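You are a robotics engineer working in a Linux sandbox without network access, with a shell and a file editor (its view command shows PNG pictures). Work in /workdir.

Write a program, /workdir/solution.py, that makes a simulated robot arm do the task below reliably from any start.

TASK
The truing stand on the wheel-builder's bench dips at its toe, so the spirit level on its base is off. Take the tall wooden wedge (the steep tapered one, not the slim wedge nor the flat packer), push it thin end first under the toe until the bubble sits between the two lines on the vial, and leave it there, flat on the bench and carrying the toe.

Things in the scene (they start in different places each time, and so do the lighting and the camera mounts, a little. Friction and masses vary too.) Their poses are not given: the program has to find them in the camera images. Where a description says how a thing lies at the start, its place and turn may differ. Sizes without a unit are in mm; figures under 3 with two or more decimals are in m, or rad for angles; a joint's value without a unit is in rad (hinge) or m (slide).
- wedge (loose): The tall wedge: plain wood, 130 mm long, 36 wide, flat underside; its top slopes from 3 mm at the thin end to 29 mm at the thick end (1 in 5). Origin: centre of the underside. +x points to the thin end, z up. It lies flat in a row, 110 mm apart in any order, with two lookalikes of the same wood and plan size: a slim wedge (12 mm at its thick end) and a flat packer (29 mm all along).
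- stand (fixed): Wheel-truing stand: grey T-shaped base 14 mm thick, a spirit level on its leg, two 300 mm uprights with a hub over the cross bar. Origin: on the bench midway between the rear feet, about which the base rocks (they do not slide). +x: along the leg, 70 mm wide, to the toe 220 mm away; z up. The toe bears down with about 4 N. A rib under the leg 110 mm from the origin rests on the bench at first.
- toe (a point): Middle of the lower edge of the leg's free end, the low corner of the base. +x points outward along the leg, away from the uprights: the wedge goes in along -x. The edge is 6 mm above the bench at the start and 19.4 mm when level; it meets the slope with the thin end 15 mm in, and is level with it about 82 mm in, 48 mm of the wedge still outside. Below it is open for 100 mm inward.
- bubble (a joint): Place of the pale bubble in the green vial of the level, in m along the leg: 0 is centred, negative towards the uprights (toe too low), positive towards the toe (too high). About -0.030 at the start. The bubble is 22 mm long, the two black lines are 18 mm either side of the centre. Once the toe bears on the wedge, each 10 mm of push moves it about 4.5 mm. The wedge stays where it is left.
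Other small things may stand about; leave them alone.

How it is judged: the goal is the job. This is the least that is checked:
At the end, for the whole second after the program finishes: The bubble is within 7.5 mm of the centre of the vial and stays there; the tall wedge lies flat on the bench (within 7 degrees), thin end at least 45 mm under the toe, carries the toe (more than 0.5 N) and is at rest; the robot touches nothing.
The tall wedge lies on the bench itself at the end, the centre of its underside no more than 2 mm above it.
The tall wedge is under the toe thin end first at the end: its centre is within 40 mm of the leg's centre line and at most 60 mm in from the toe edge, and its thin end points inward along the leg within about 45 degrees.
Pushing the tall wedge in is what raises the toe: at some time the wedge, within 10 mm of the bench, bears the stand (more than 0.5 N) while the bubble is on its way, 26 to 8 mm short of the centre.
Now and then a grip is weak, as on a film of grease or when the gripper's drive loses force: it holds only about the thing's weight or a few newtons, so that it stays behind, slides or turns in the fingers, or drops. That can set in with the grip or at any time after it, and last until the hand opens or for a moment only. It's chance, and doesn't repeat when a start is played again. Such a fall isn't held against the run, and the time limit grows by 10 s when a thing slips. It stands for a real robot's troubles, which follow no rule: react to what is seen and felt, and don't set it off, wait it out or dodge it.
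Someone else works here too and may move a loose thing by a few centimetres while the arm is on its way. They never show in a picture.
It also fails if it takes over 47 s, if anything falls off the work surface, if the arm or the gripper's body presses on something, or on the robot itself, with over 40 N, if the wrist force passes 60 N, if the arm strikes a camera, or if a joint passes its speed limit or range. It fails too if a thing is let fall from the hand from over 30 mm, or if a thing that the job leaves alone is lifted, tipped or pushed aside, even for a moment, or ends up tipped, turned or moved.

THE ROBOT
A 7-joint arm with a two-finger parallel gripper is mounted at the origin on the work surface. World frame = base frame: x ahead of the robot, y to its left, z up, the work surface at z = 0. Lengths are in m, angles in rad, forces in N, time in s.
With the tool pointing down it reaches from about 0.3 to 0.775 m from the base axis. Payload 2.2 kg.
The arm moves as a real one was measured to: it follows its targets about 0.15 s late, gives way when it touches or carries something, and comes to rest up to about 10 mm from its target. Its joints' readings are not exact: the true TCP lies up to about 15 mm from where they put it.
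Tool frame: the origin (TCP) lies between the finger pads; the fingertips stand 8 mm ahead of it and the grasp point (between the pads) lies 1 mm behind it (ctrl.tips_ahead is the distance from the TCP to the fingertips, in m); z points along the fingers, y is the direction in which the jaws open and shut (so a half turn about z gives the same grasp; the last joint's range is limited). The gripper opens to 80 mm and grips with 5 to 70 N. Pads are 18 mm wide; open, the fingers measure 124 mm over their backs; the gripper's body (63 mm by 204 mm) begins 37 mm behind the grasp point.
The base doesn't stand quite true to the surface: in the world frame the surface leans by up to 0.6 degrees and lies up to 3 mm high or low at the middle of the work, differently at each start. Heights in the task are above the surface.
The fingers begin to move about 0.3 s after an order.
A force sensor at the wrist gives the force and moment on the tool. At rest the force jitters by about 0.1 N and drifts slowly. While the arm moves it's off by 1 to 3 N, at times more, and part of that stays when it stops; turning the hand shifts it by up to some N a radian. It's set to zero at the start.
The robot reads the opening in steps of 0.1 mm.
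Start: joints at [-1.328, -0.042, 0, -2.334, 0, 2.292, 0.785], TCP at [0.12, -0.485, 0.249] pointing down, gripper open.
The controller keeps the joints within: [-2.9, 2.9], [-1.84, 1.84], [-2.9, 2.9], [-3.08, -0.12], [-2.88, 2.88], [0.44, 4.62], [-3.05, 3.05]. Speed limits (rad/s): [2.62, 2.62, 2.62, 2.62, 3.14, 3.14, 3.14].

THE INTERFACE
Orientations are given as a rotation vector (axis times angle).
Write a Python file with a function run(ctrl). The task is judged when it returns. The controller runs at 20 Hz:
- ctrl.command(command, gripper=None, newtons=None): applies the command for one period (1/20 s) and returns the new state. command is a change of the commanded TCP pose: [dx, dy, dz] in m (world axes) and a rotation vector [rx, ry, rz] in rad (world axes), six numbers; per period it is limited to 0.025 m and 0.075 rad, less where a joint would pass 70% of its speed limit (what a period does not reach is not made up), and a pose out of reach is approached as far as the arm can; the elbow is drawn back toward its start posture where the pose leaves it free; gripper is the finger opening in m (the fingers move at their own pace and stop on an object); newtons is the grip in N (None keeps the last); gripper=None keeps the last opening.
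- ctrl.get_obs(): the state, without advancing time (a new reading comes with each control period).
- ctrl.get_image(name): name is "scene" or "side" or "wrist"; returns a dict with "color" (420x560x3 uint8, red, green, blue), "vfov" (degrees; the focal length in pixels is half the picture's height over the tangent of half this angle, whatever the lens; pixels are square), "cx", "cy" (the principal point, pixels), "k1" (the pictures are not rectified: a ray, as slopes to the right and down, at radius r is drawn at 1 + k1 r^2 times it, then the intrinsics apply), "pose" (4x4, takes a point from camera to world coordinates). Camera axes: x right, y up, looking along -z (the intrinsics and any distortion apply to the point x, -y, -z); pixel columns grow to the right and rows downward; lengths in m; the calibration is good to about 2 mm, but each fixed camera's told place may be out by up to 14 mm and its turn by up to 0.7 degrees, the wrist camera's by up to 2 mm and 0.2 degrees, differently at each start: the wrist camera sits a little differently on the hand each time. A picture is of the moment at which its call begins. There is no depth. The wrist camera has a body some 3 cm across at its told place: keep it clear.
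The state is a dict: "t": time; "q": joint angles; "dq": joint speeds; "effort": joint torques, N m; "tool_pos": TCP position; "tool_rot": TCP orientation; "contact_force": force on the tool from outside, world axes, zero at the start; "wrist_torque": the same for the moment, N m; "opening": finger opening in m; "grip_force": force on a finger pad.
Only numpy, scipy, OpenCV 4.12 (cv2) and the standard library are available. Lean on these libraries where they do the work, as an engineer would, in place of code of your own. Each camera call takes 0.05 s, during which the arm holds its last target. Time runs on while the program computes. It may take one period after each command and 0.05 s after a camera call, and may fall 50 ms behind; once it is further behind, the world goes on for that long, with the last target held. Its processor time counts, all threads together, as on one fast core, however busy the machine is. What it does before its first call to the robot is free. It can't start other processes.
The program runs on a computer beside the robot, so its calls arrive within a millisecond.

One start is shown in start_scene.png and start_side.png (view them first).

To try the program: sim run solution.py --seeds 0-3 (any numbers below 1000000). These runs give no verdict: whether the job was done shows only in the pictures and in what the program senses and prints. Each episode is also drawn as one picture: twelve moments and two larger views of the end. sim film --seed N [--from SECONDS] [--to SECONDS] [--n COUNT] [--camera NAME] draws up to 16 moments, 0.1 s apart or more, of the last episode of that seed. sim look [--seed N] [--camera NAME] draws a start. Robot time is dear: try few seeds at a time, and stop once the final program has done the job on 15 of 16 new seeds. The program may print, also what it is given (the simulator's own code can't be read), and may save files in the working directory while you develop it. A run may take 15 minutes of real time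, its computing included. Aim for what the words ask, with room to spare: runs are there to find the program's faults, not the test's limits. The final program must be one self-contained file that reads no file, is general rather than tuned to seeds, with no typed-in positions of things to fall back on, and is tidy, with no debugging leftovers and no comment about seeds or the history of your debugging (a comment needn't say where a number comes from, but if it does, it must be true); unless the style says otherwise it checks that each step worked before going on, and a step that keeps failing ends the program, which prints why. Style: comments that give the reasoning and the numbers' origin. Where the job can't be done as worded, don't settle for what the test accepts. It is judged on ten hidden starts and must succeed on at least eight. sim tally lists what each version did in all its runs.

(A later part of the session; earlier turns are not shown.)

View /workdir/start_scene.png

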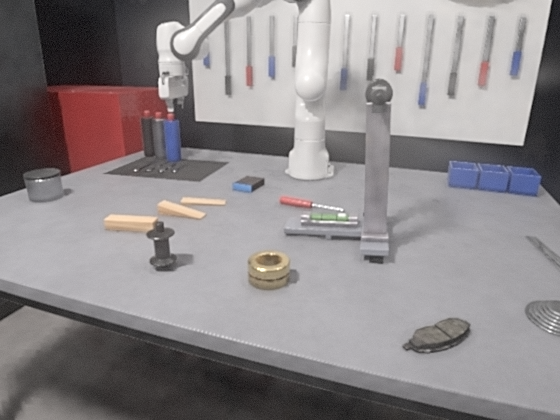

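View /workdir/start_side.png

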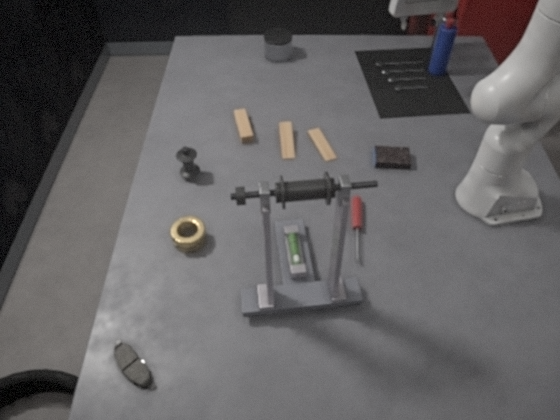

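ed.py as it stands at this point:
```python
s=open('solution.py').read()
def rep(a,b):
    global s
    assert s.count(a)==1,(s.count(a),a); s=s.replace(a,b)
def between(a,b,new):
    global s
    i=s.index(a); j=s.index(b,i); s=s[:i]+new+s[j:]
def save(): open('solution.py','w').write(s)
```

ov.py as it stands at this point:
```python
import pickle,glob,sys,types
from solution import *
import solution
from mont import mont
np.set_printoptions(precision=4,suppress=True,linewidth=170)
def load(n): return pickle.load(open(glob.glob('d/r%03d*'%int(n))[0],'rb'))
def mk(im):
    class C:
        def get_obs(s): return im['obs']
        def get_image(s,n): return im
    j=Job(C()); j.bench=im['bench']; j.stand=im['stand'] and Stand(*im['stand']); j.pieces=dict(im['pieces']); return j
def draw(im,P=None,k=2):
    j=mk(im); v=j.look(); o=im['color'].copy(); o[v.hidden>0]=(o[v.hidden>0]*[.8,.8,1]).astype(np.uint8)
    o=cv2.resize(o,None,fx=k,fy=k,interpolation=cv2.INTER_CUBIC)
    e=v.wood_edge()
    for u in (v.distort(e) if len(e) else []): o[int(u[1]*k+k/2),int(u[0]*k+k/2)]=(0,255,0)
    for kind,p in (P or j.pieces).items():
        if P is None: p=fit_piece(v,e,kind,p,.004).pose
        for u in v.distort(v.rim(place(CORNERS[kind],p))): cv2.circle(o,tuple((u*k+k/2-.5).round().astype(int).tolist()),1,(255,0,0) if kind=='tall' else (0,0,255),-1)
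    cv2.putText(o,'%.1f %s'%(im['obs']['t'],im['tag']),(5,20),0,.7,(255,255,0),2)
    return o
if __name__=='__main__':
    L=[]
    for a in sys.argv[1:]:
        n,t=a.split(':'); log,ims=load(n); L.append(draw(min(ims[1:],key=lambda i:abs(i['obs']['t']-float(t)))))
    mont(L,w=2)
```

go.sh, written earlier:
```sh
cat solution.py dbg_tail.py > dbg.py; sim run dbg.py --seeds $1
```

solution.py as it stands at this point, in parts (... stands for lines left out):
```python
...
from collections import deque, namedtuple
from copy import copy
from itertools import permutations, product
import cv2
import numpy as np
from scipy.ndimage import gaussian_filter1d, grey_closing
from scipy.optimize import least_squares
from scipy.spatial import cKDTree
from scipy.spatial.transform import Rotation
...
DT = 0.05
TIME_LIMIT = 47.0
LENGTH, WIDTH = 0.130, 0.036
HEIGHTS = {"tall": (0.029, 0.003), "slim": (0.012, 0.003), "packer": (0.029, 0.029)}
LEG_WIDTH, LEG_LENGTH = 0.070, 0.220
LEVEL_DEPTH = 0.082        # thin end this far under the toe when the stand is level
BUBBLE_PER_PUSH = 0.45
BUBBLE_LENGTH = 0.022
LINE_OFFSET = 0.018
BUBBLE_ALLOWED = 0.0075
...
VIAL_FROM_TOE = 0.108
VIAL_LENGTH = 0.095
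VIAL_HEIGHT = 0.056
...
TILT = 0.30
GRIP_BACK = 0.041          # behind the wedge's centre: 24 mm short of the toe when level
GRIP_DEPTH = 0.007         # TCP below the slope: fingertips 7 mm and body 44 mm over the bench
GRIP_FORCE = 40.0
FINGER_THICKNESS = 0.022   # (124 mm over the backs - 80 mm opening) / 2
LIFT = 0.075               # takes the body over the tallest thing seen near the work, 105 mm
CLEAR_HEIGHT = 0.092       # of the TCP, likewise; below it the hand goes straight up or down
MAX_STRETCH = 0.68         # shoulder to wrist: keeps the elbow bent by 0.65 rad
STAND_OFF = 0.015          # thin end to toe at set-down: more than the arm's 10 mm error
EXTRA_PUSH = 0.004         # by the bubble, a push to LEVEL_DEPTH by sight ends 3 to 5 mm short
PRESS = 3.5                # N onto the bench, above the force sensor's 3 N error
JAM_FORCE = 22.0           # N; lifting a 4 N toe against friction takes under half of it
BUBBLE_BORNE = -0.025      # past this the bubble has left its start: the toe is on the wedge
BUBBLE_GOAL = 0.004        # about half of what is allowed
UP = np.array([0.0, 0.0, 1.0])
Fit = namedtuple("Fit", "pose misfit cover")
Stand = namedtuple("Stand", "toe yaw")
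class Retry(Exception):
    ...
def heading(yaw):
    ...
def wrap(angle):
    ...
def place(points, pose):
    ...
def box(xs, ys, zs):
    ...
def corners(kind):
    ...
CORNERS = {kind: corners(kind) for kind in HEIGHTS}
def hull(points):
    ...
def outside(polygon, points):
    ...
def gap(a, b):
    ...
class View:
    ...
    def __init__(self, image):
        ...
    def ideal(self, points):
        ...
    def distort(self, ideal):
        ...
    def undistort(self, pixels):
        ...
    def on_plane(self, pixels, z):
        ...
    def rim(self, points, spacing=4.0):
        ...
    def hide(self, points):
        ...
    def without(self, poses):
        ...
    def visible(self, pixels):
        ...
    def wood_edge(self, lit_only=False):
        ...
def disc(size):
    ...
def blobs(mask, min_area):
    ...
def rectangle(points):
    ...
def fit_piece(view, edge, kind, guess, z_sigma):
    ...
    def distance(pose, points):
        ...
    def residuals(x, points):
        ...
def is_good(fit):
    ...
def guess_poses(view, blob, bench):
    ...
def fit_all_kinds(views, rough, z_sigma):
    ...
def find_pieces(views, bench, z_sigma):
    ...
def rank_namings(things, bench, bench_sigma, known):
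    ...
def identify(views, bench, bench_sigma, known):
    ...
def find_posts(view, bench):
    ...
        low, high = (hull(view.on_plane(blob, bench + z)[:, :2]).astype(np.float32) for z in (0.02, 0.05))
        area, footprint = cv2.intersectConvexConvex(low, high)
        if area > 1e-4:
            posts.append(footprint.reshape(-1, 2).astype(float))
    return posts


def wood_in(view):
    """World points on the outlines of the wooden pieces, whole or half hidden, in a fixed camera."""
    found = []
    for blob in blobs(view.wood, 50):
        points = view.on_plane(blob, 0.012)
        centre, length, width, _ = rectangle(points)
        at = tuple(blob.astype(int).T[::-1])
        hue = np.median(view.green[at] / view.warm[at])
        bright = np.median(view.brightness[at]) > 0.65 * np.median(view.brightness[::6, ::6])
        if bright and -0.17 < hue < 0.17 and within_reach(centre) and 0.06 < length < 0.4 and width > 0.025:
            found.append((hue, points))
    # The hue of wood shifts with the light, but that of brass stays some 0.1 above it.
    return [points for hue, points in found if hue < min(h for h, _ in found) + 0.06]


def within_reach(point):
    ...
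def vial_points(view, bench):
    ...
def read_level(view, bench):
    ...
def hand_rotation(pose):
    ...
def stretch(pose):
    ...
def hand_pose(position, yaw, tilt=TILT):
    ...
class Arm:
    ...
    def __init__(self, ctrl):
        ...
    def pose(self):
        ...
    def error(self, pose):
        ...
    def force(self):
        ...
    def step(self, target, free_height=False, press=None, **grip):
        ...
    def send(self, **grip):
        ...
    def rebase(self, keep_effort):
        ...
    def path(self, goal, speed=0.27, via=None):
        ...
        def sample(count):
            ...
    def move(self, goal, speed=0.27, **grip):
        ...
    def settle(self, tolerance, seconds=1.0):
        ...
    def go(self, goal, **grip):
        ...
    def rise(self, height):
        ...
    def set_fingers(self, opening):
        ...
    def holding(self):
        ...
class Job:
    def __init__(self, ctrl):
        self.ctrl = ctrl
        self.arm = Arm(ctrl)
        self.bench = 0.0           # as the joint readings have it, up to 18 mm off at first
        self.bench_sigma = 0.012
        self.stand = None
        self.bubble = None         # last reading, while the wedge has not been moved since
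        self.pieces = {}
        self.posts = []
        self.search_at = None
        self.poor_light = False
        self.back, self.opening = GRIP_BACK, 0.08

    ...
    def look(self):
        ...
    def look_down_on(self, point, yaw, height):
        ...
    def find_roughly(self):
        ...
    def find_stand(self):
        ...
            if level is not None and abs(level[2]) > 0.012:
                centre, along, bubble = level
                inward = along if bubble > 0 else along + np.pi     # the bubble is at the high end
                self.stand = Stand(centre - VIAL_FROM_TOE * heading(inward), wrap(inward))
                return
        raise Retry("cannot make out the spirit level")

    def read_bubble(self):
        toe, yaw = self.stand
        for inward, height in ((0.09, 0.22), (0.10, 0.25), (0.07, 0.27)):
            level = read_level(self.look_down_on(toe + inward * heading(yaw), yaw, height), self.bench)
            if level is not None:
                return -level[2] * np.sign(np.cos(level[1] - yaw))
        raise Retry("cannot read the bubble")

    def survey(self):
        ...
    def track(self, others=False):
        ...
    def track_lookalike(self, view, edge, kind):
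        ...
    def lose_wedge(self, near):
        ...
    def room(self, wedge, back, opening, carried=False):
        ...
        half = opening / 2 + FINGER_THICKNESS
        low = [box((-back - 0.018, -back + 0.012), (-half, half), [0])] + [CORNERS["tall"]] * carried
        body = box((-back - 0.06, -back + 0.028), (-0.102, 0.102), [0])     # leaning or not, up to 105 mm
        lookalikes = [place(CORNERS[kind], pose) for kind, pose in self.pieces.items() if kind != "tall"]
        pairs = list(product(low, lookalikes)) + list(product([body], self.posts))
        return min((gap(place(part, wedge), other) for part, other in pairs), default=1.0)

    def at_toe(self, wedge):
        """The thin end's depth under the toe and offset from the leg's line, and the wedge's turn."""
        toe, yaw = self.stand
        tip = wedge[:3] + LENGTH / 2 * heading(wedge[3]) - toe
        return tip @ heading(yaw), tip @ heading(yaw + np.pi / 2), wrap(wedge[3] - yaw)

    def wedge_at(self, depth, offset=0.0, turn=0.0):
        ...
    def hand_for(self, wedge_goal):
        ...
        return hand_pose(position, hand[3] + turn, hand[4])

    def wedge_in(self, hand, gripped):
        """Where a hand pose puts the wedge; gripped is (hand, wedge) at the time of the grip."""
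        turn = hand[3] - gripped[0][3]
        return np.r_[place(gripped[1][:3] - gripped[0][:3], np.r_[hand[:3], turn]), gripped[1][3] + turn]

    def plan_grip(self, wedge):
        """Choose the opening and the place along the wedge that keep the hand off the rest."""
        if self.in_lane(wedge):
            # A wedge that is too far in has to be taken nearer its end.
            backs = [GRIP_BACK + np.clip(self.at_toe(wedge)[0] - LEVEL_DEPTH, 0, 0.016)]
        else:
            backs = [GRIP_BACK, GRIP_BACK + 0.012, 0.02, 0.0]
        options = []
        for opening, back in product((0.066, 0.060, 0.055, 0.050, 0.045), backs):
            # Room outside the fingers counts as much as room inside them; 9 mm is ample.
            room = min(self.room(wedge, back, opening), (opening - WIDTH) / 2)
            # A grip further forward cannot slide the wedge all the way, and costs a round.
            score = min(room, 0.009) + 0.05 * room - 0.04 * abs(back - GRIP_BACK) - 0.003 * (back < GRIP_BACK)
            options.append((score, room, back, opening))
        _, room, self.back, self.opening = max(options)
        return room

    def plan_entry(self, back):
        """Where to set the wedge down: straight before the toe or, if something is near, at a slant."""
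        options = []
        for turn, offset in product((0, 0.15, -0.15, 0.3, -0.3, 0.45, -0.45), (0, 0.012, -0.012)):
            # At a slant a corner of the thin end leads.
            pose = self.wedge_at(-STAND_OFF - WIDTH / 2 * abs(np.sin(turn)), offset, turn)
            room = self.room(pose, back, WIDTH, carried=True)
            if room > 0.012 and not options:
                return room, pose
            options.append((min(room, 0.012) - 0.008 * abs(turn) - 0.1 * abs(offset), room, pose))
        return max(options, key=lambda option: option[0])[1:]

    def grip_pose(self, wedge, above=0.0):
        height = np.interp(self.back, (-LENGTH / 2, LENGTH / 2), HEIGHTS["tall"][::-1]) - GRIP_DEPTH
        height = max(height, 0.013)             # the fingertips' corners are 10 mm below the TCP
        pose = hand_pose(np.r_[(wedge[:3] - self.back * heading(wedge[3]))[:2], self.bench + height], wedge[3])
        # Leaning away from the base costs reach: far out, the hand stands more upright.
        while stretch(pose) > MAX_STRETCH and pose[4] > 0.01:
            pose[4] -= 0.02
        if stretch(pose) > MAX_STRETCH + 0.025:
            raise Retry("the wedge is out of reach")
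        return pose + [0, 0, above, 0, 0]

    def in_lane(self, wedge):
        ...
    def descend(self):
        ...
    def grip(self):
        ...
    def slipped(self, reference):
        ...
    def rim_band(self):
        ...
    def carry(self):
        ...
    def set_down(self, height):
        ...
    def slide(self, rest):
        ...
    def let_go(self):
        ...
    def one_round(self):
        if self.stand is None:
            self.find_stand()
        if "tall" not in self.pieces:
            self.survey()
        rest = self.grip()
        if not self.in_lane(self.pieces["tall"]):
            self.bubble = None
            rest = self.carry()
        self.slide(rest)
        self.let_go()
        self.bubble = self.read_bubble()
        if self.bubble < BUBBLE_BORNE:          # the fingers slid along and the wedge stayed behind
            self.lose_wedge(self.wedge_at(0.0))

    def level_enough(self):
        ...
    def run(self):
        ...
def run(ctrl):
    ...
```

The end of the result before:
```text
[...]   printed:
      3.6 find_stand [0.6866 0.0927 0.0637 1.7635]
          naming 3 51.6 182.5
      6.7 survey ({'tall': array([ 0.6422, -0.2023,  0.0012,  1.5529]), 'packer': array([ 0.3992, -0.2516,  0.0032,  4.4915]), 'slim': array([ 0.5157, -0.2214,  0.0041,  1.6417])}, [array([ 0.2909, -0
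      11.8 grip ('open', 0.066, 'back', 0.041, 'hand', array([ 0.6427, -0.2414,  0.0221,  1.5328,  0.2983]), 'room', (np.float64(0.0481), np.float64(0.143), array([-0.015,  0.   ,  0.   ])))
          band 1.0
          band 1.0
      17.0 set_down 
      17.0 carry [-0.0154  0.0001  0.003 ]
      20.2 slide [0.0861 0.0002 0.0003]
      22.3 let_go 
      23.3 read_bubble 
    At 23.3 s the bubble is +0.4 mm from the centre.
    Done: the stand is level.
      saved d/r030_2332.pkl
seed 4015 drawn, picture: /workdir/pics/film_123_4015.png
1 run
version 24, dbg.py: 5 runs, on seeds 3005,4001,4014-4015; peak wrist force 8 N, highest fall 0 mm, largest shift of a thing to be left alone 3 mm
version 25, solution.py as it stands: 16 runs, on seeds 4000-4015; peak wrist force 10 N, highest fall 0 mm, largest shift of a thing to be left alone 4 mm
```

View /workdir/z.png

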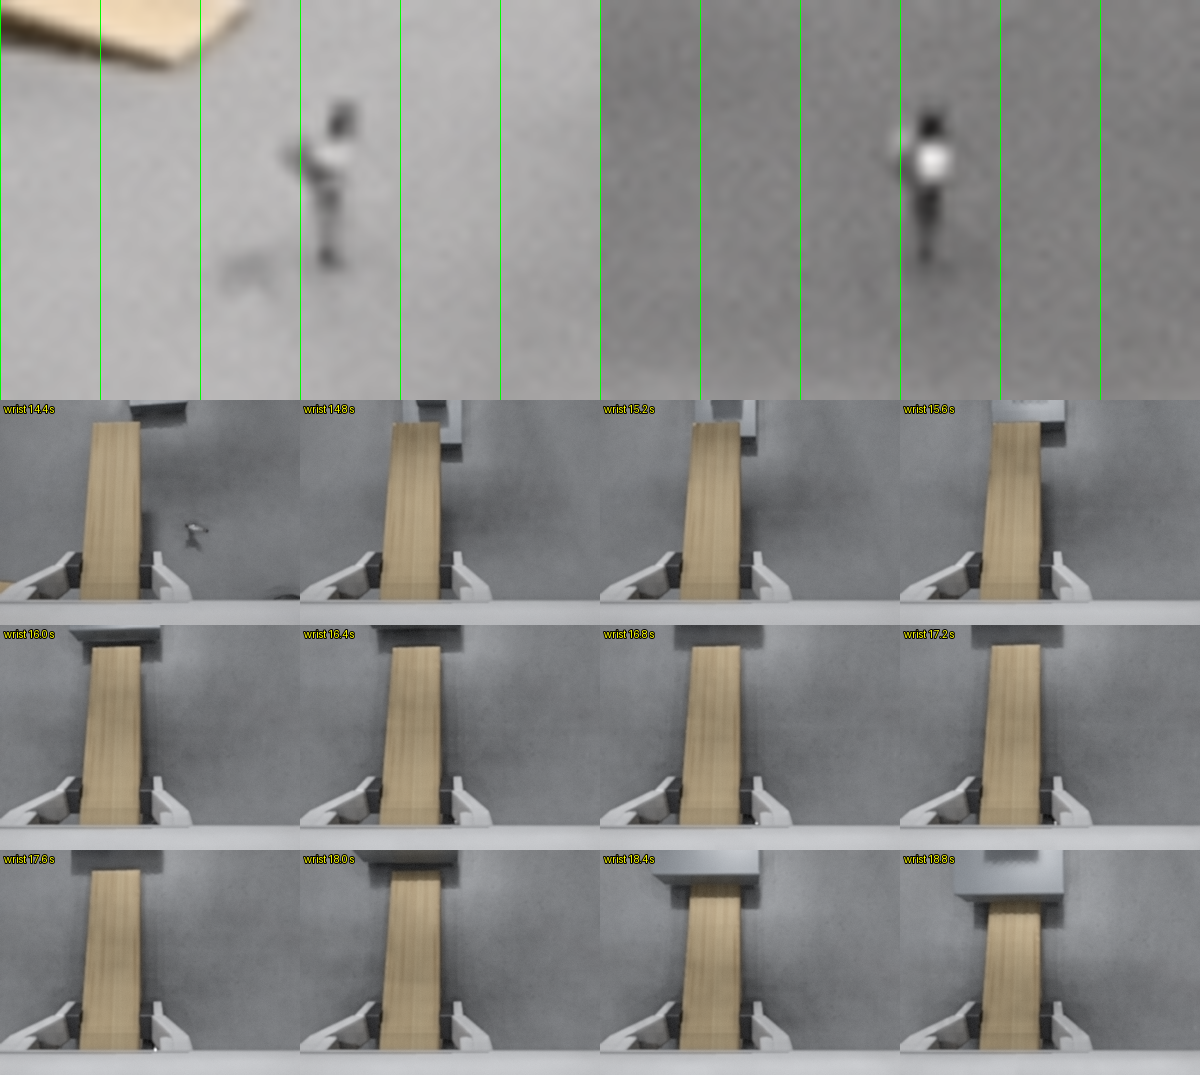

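```bash
cd /workdir && cp solution.py v25.py && cat > e.py <<'E'
from ed import *
rep('''def wood_in(view):''','''def find_clutter(view, bench):
    """Outlines of small things on the bench, other than wood: what is coloured or has fine detail."""
    # Lines and glints under 9 pixels wide; the edge of a broad shadow is neither.
    light = cv2.GaussianBlur(np.log(view.brightness + 30), (0, 0), 0.8)
    detail = np.maximum(*(cv2.morphologyEx(light, op, disc(9)) for op in (cv2.MORPH_TOPHAT, cv2.MORPH_BLACKHAT)))
    odd = (detail > 0.17) | (cv2.blur(np.hypot(view.warm, view.green), (5, 5)) > 0.1)
    # Narrow shadows line the wood and the stand.
    wood = cv2.morphologyEx(view.wood, cv2.MORPH_OPEN, disc(15))
    odd &= cv2.dilate(wood | view.hidden, disc(25)) == 0
    return [view.on_plane(blob, bench + 0.02) for blob in blobs(cv2.dilate(odd.astype(np.uint8), disc(3)), 25)]


def wood_in(view):''')
save()
E
python3 e.py; cat > t18.py <<'E'
from ov import *
L=[]
for n in sys.argv[1:]:
    log,ims=load(n)
    for i in [i for i in ims if i['name']=='wrist' and i['tag']=='survey'][1:2]+[i for i in ims if i['name']=='wrist' and i['tag']=='read_bubble'][:1]:
        v=mk(i).look(); o=i['color'].copy()
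        for c in find_clutter(v,i['bench']): cv2.polylines(o,[hull(v.distort(v.ideal(c))).round().astype(np.int32)],True,(255,0,255),1)
        L.append(o)
mont(L,w=4)
E
python3 t18.py 4 5 6 7 8 11 12 24 26 29 30 19
```

View /workdir/m.png

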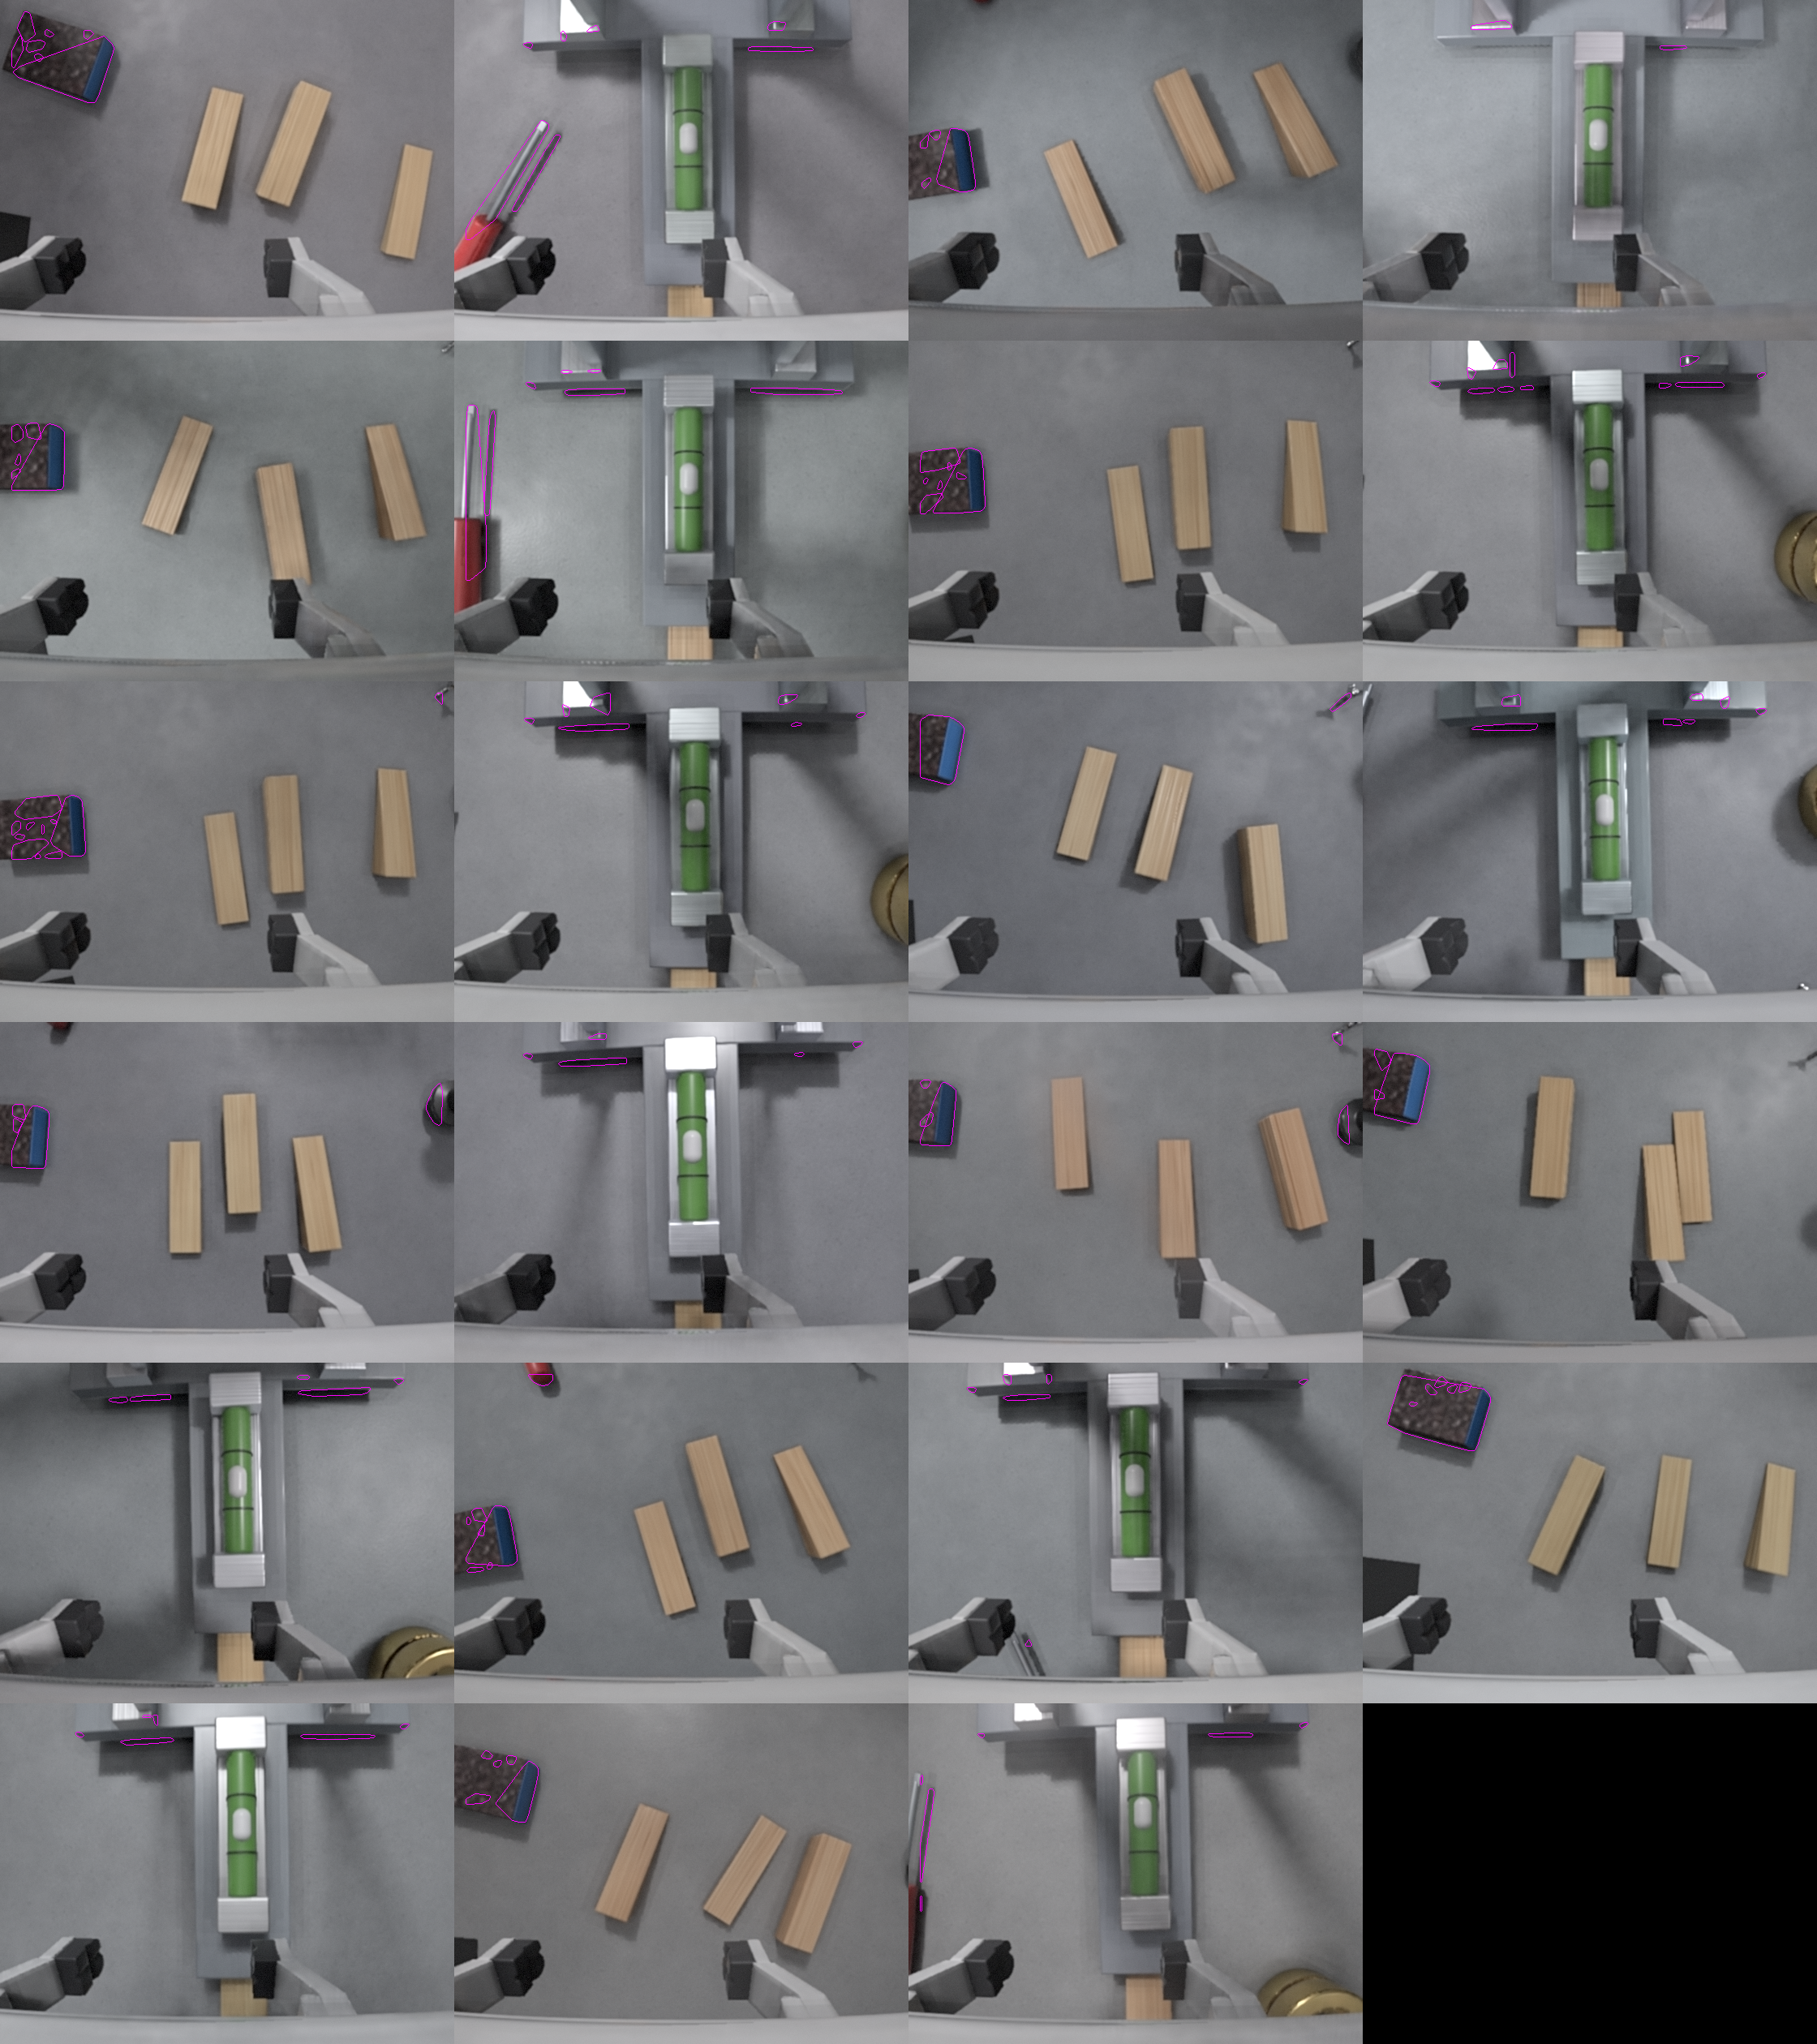

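```bash
cd /workdir && python3 - <<'E'
from ov import *
r=[]
for n in (4,5,6,7,8,11,12,13,14,17,18,19,20,22,23,24,26,29,30):
    log,ims=load(n)
    for i in [i for i in ims if i['tag']=='survey'][:2]:
        v=mk(i).look(); light = cv2.GaussianBlur(np.log(v.brightness + 30), (0, 0), 0.8)
        d = np.maximum(*(cv2.morphologyEx(light, op, disc(9)) for op in (cv2.MORPH_TOPHAT, cv2.MORPH_BLACKHAT)))
        ok=cv2.dilate(v.wood|v.hidden,disc(25))==0; r.append(round(float(d[20:110,190:360][ok[20:110,190:360]].max()),2))
print(r)
E
cat > e.py <<'E'
from ed import *
rep('''        self.posts = []
''','''        self.posts = []
        self.clutter = []
''')
rep('''        self.back, self.opening = GRIP_BACK, 0.08
''','''        self.back, self.opening, self.over_slim = GRIP_BACK, 0.08, False
''')
rep('''    def read_bubble(self):''','''    def check_lane(self):
        """Note the small things near where the wedge will be set down and slid in."""
        middle = self.wedge_at(-0.055)
        clutter = find_clutter(self.look_down_on(middle, self.stand.yaw, 0.26), self.bench)
        self.clutter = [thing for thing in clutter if np.linalg.norm(thing - middle[:3], axis=1).min() < 0.15]

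    def read_bubble(self):''')
rep('''            self.find_stand()
        if "tall"''','''            self.find_stand()
            self.check_lane()
        if "tall"''')
between('''    def room(''','''    def at_toe''','''    def room(self, wedge, back, opening, carried=False, over_slim=False):
        """Clearance of the hand around a wedge, and of the wedge if carried, from what must stay."""
        half = opening / 2 + FINGER_THICKNESS
        low = [box((-back - 0.018, -back + 0.012), (-half, half), [0])] + [CORNERS["tall"]] * carried
        body = box((-back - 0.06, -back + 0.028), (-0.102, 0.102), [0])     # leaning or not, up to 105 mm
        others = [place(CORNERS[kind], pose) for kind, pose in self.pieces.items()
                  if kind == "packer" or kind == "slim" and not over_slim]
        if carried or self.in_lane(wedge):
            others += self.clutter
        pairs = list(product(low, others)) + list(product([body], self.posts))
        return min((gap(place(part, wedge), other) for part, other in pairs), default=1.0)

''')
between('''    def plan_grip(''','''    def grip_pose''','''    def plan_grip(self, wedge):
        """Choose the opening, the place along the wedge and the height that keep the hand off the rest."""
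        if self.in_lane(wedge):
            # A wedge that is too far in has to be taken nearer its end.
            holds = [(GRIP_BACK + np.clip(self.at_toe(wedge)[0] - LEVEL_DEPTH, 0, 0.016), False)]
        else:
            # Near its thick end the wedge is high enough to be taken above a slim wedge beside it.
            holds = [(back, False) for back in (GRIP_BACK, GRIP_BACK + 0.012, 0.02, 0.0)] + [(GRIP_BACK + 0.012, True)]
        options = []
        for opening, (back, over_slim) in product((0.066, 0.060, 0.055, 0.050, 0.045), holds):
            # Room outside the fingers counts as much as room inside them; 9 mm is ample.
            room = min(self.room(wedge, back, opening, over_slim=over_slim), (opening - WIDTH) / 2)
            # A grip further forward cannot slide the wedge all the way, and costs a round.
            # A high grip has little wood to hold: it is for when no other has any room.
            score = (min(room, 0.009) + 0.05 * room - 0.04 * abs(back - GRIP_BACK) - 0.003 * (back < GRIP_BACK)
                     - 0.009 * over_slim)
            options.append((score, room, back, opening, over_slim))
        _, room, self.back, self.opening, self.over_slim = max(options)
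        return room

    def plan_entry(self, back):
        """Where to set the wedge down: straight before the toe or, if something is near, at a slant."""
        options, home = [], self.wedge_at(LEVEL_DEPTH)
        for turn, offset in product((0, 0.15, -0.15, 0.3, -0.3, 0.45, -0.45), (0, 0.012, -0.012)):
            # At a slant a corner of the thin end leads.
            pose = self.wedge_at(-STAND_OFF - WIDTH / 2 * abs(np.sin(turn)), offset, turn)
            room = min(self.room(pose + share * (home - pose), back, WIDTH, carried=True) for share in (0, 0.3, 0.6))
            if room > 0.012 and not options:
                return room, pose
            options.append((min(room, 0.012) - 0.008 * abs(turn) - 0.1 * abs(offset), room, pose))
        return max(options, key=lambda option: option[0])[1:]

''')
rep('''        height = max(height, 0.013)             # the fingertips' corners are 10 mm below the TCP
''','''        # The fingertips' corners are 10 mm below the TCP, and the slim wedge is up to 12 mm high.
        height = max(height, 0.026 if self.over_slim else 0.013)
''')
save()
E
python3 e.py; awk 'length>120' solution.py; cat dbg_tail.py
```

```text
[0.04, 0.04, 0.04, 0.05, 0.03, 0.04, 0.03, 0.03, 0.03, 0.03, 0.03, 0.04, 0.03, 0.04, 0.03, 0.05, 0.04, 0.03, 0.03, 0.03, 0.06, 0.04, 0.04, 0.03, 0.03, 0.03, 0.03, 0.04, 0.03, 0.03, 0.03, 0.03, 0.04, 0.04, 0.03, 0.04, 0.03, 0.03]

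import pickle, os, time
np.set_printoptions(precision=4,suppress=True,linewidth=170)
class Rec:
    def __init__(s,c): s.c=c; s.log=[]; s.ims=[]; s.tips_ahead=c.tips_ahead; s.tag=''
    def get_obs(s): return s.c.get_obs()
    def command(s,cmd,**k):
        o=s.c.command(cmd,**k); s.log.append((s.tag,s.job.arm.target.copy(),s.job.arm.trim+s.job.arm.boost,o)); return o
    def get_image(s,n):
        o=s.c.get_obs(); im=s.c.get_image(n); s.ims.append(dict(im,name=n,obs=o,tag=s.tag,bench=s.job.bench,pieces=dict(s.job.pieces),stand=s.job.stand and tuple(s.job.stand))); return im
def run(ctrl):
    rec=Rec(ctrl); job=rec.job=Job(rec); G=globals()
    def wrapm(n):
        f=getattr(job,n)
        def g(*a,**k):
            old=rec.tag; rec.tag=n
            try: return f(*a,**k)
            finally:
                rec.tag=old; w=job.pieces.get('tall'); ex=''
                if n=='find_stand': ex=np.r_[job.stand.toe,job.stand.yaw] if job.stand else None
                if n=='survey': ex=(job.pieces,[p.mean(0) for p in job.posts])
                if n=='grip': ex=('open',job.opening,'back',job.back,'hand',job.arm.pose(),'room',(round(job.room(w,job.back,job.opening),4),round(job.plan_entry(job.back)[0],4),np.array(job.at_toe(job.plan_entry(job.back)[1]))) if w is not None else '')
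                if n in('slide','carry') and w is not None: ex=np.array(job.at_toe(w))
                print(f"  {job.arm.obs['t']:.1f} {n}",ex)
        setattr(job,n,g)
    for n in 'find_stand survey grip carry set_down slide let_go read_bubble'.split(): wrapm(n)
    def sl(ref):
        if not job.arm.holding(): print('      not holding'); return True
        m=job.look().wood[ref].mean(); print('      band',round(m,3)); return m<.85
    job.slipped=sl
    rn=G['rank_namings']
    def rn2(*a):
        r=rn(*a); print('      naming',len(a[0]),round(r[0][0],1),round(next(c for c,nm in r if nm.get('tall') is not r[0][1].get('tall')),1)); return r
    G['rank_namings']=rn2
    fp=G['fit_piece']
    def fp2(v,e,kind,g,z_sigma):
        r=fp(v,e,kind,g,z_sigma)
        if z_sigma<.005 and kind=='tall' and (r.misfit>1.2 or r.cover<.98): print('      track',r.pose,round(r.misfit,2),round(r.cover,2))
        return r
    G['fit_piece']=fp2
    try: job.run()
    finally:
        n=len([f for f in os.listdir('d') if f.startswith('r')]); fn='d/r%03d_%d.pkl'%(n,int(job.arm.obs['t']*100)); print('  saved',fn)
        pickle.dump((rec.log,rec.ims),open(fn,'wb'))
```

```bash
cd /workdir && cat > e.py <<'E'
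from ed import *
rep('''    # Lines and glints under 9 pixels wide; the edge of a broad shadow is neither.
''','''    # Lines and glints under 9 pixels wide, which the edge of a broad shadow is not. The bare
    # bench shows up to 0.06 of such detail.
''')
rep('detail > 0.17','detail > 0.12')
rep('''        self.clutter = []
''','''        self.clutter = None
''')
rep('''            self.check_lane()
''','''        if self.clutter is None:
            self.check_lane()
''')
save()
E
python3 e.py; sed -i "s/'find_stand survey/'find_stand check_lane survey/; s/'back',job.back,/'back',job.back,job.over_slim,/" dbg_tail.py; sh go.sh 4015 | cut -c1-220; sh go.sh 4014 | cut -c1-220;  sh go.sh 4001 | cut -c1-220; sim tally | tail -1
cat > t19.py <<'E'
from ov import *
L=[]
for n in sys.argv[1:]:
    log,ims=load(n)
    i=[i for i in ims if i['tag']=='check_lane'][0]
    v=mk(i).look(); o=i['color'].copy()
    for c in find_clutter(v,i['bench']): cv2.polylines(o,[hull(v.distort(v.ideal(c))).round().astype(np.int32)],True,(255,0,255),1)
    L+=[o,[i for i in ims if i['tag']=='grip'][-1]['color'],[i for i in ims if i['tag']=='slide'][0]['color']]
mont(L,w=3)
E
python3 t19.py 31 32 33
```

View /workdir/m.png

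```text
seed 4015: ran (35.77 s, 0.57 s of it while the program computed)
  peaks (forces smoothed over 0.04 s; joint_speed as a share of its limit): {'wrist_N': 6.6, 'joint_speed': 0.43}
  printed:
      3.6 find_stand [0.6866 0.0927 0.0637 1.7635]
      4.9 check_lane 
          naming 3 53.7 191.8
      7.4 survey ({'tall': array([ 0.6418, -0.2024,  0.0015,  1.5545]), 'packer': array([ 0.3992, -0.2516,  0.0034,  4.4926]), 'slim': array([ 0.5161, -0.2213,  0.0031,  1.6422])}, [array([ 0.2804, -0.1677]), array([ 0.2
      12.6 grip ('open', 0.066, 'back', 0.041, False, 'hand', array([ 0.6428, -0.2416,  0.0214,  1.5344,  0.2977]), 'room', (np.float64(0.0482), np.float64(0.0126), array([-0.0177,  0.012 , -0.15  ])))
          band 0.589
      16.2 set_down 
      16.2 carry [-0.2149  0.0837 -0.2251]
      18.3 let_go 
    At 18.3 s the wedge slipped in the fingers.
      22.6 grip ('open', 0.066, 'back', 0.041, False, 'hand', array([ 0.6449, -0.2422,  0.0212,  1.5323,  0.2995]), 'room', (np.float64(0.051), np.float64(0.0126), array([-0.0177,  0.012 , -0.15  ])))
          band 1.0
          band 1.0
      27.9 set_down 
      27.9 carry [-0.018   0.0118 -0.1476]
      31.3 slide [ 0.0872 -0.0016 -0.0036]
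      33.4 let_go 
      34.4 read_bubble 
    At 34.4 s the bubble is +0.2 mm from the centre.
    Done: the stand is level.
      saved d/r031_3441.pkl
seed 4015 drawn, picture: /workdir/pics/film_124_4015.png
1 run
seed 4014: ran (25.49 s, 0.29 s of it while the program computed)
  peaks (forces smoothed over 0.04 s; joint_speed as a share of its limit): {'wrist_N': 8.65, 'joint_speed': 0.41}; upsets: ['wedge was moved 34 mm at 4.4 s']
  printed:
      3.5 find_stand [0.5752 0.124  0.065  1.623 ]
      4.8 check_lane 
          naming 3 31.2 105.2
      7.2 survey ({'slim': array([ 0.6246, -0.2054,  0.007 ,  1.6364]), 'tall': array([ 0.5691, -0.2087,  0.0061,  1.7722]), 'packer': array([ 0.426 , -0.2253,  0.0064,  4.553 ])}, [array([ 0.2232, -0.1571])])
      12.4 grip ('open', 0.066, 'back', 0.053000000000000005, True, 'hand', array([ 0.5798, -0.2603,  0.0331,  1.7583,  0.2989]), 'room', (np.float64(-0.0147), np.float64(0.1141), array([-0.015, -0.   ,  0.   ])))
          band 1.0
          band 1.0
      17.9 set_down 
      17.9 carry [-0.0148 -0.0006  0.0002]
      21.1 slide [0.0871 0.0015 0.0005]
      23.1 let_go 
      24.1 read_bubble 
    At 24.1 s the bubble is +1.4 mm from the centre.
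    Done: the stand is level.
      saved d/r032_2414.pkl
seed 4014 drawn, picture: /workdir/pics/film_125_4014.png
1 run
seed 4001: ran (27.53 s, 0.38 s of it while the program computed)
  peaks (forces smoothed over 0.04 s; joint_speed as a share of its limit): {'wrist_N': 6.84, 'joint_speed': 0.45}
  printed:
      3.9 find_stand [0.4494 0.1899 0.0637 1.3297]
      5.1 check_lane 
          naming 3 157.3 217.5
      8.1 survey ({'slim': array([ 0.4529, -0.2336,  0.0023,  1.6278]), 'tall': array([ 0.6347, -0.208 ,  0.0045,  1.6811]), 'packer': array([ 0.5283, -0.1801,  0.006 ,  4.7589])}, [array([ 0.28 , -0.178])])
      13.3 grip ('open', 0.066, 'back', 0.041, False, 'hand', array([ 0.6409, -0.2482,  0.0206,  1.681 ,  0.2996]), 'room', (np.float64(0.0352), np.float64(0.0108), array([-0.0177,  0.    ,  0.15  ])))
          band 1.0
          band 1.0
      19.8 set_down 
      19.8 carry [-0.0165 -0.0009  0.1463]
      23.0 slide [ 0.086  -0.0006 -0.0006]
      25.2 let_go 
      26.2 read_bubble 
    At 26.2 s the bubble is -0.6 mm from the centre.
    Done: the stand is level.
      saved d/r033_2618.pkl
seed 4001 drawn, picture: /workdir/pics/film_126_4001.png
1 run
The program as it stands hasn't run.
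```

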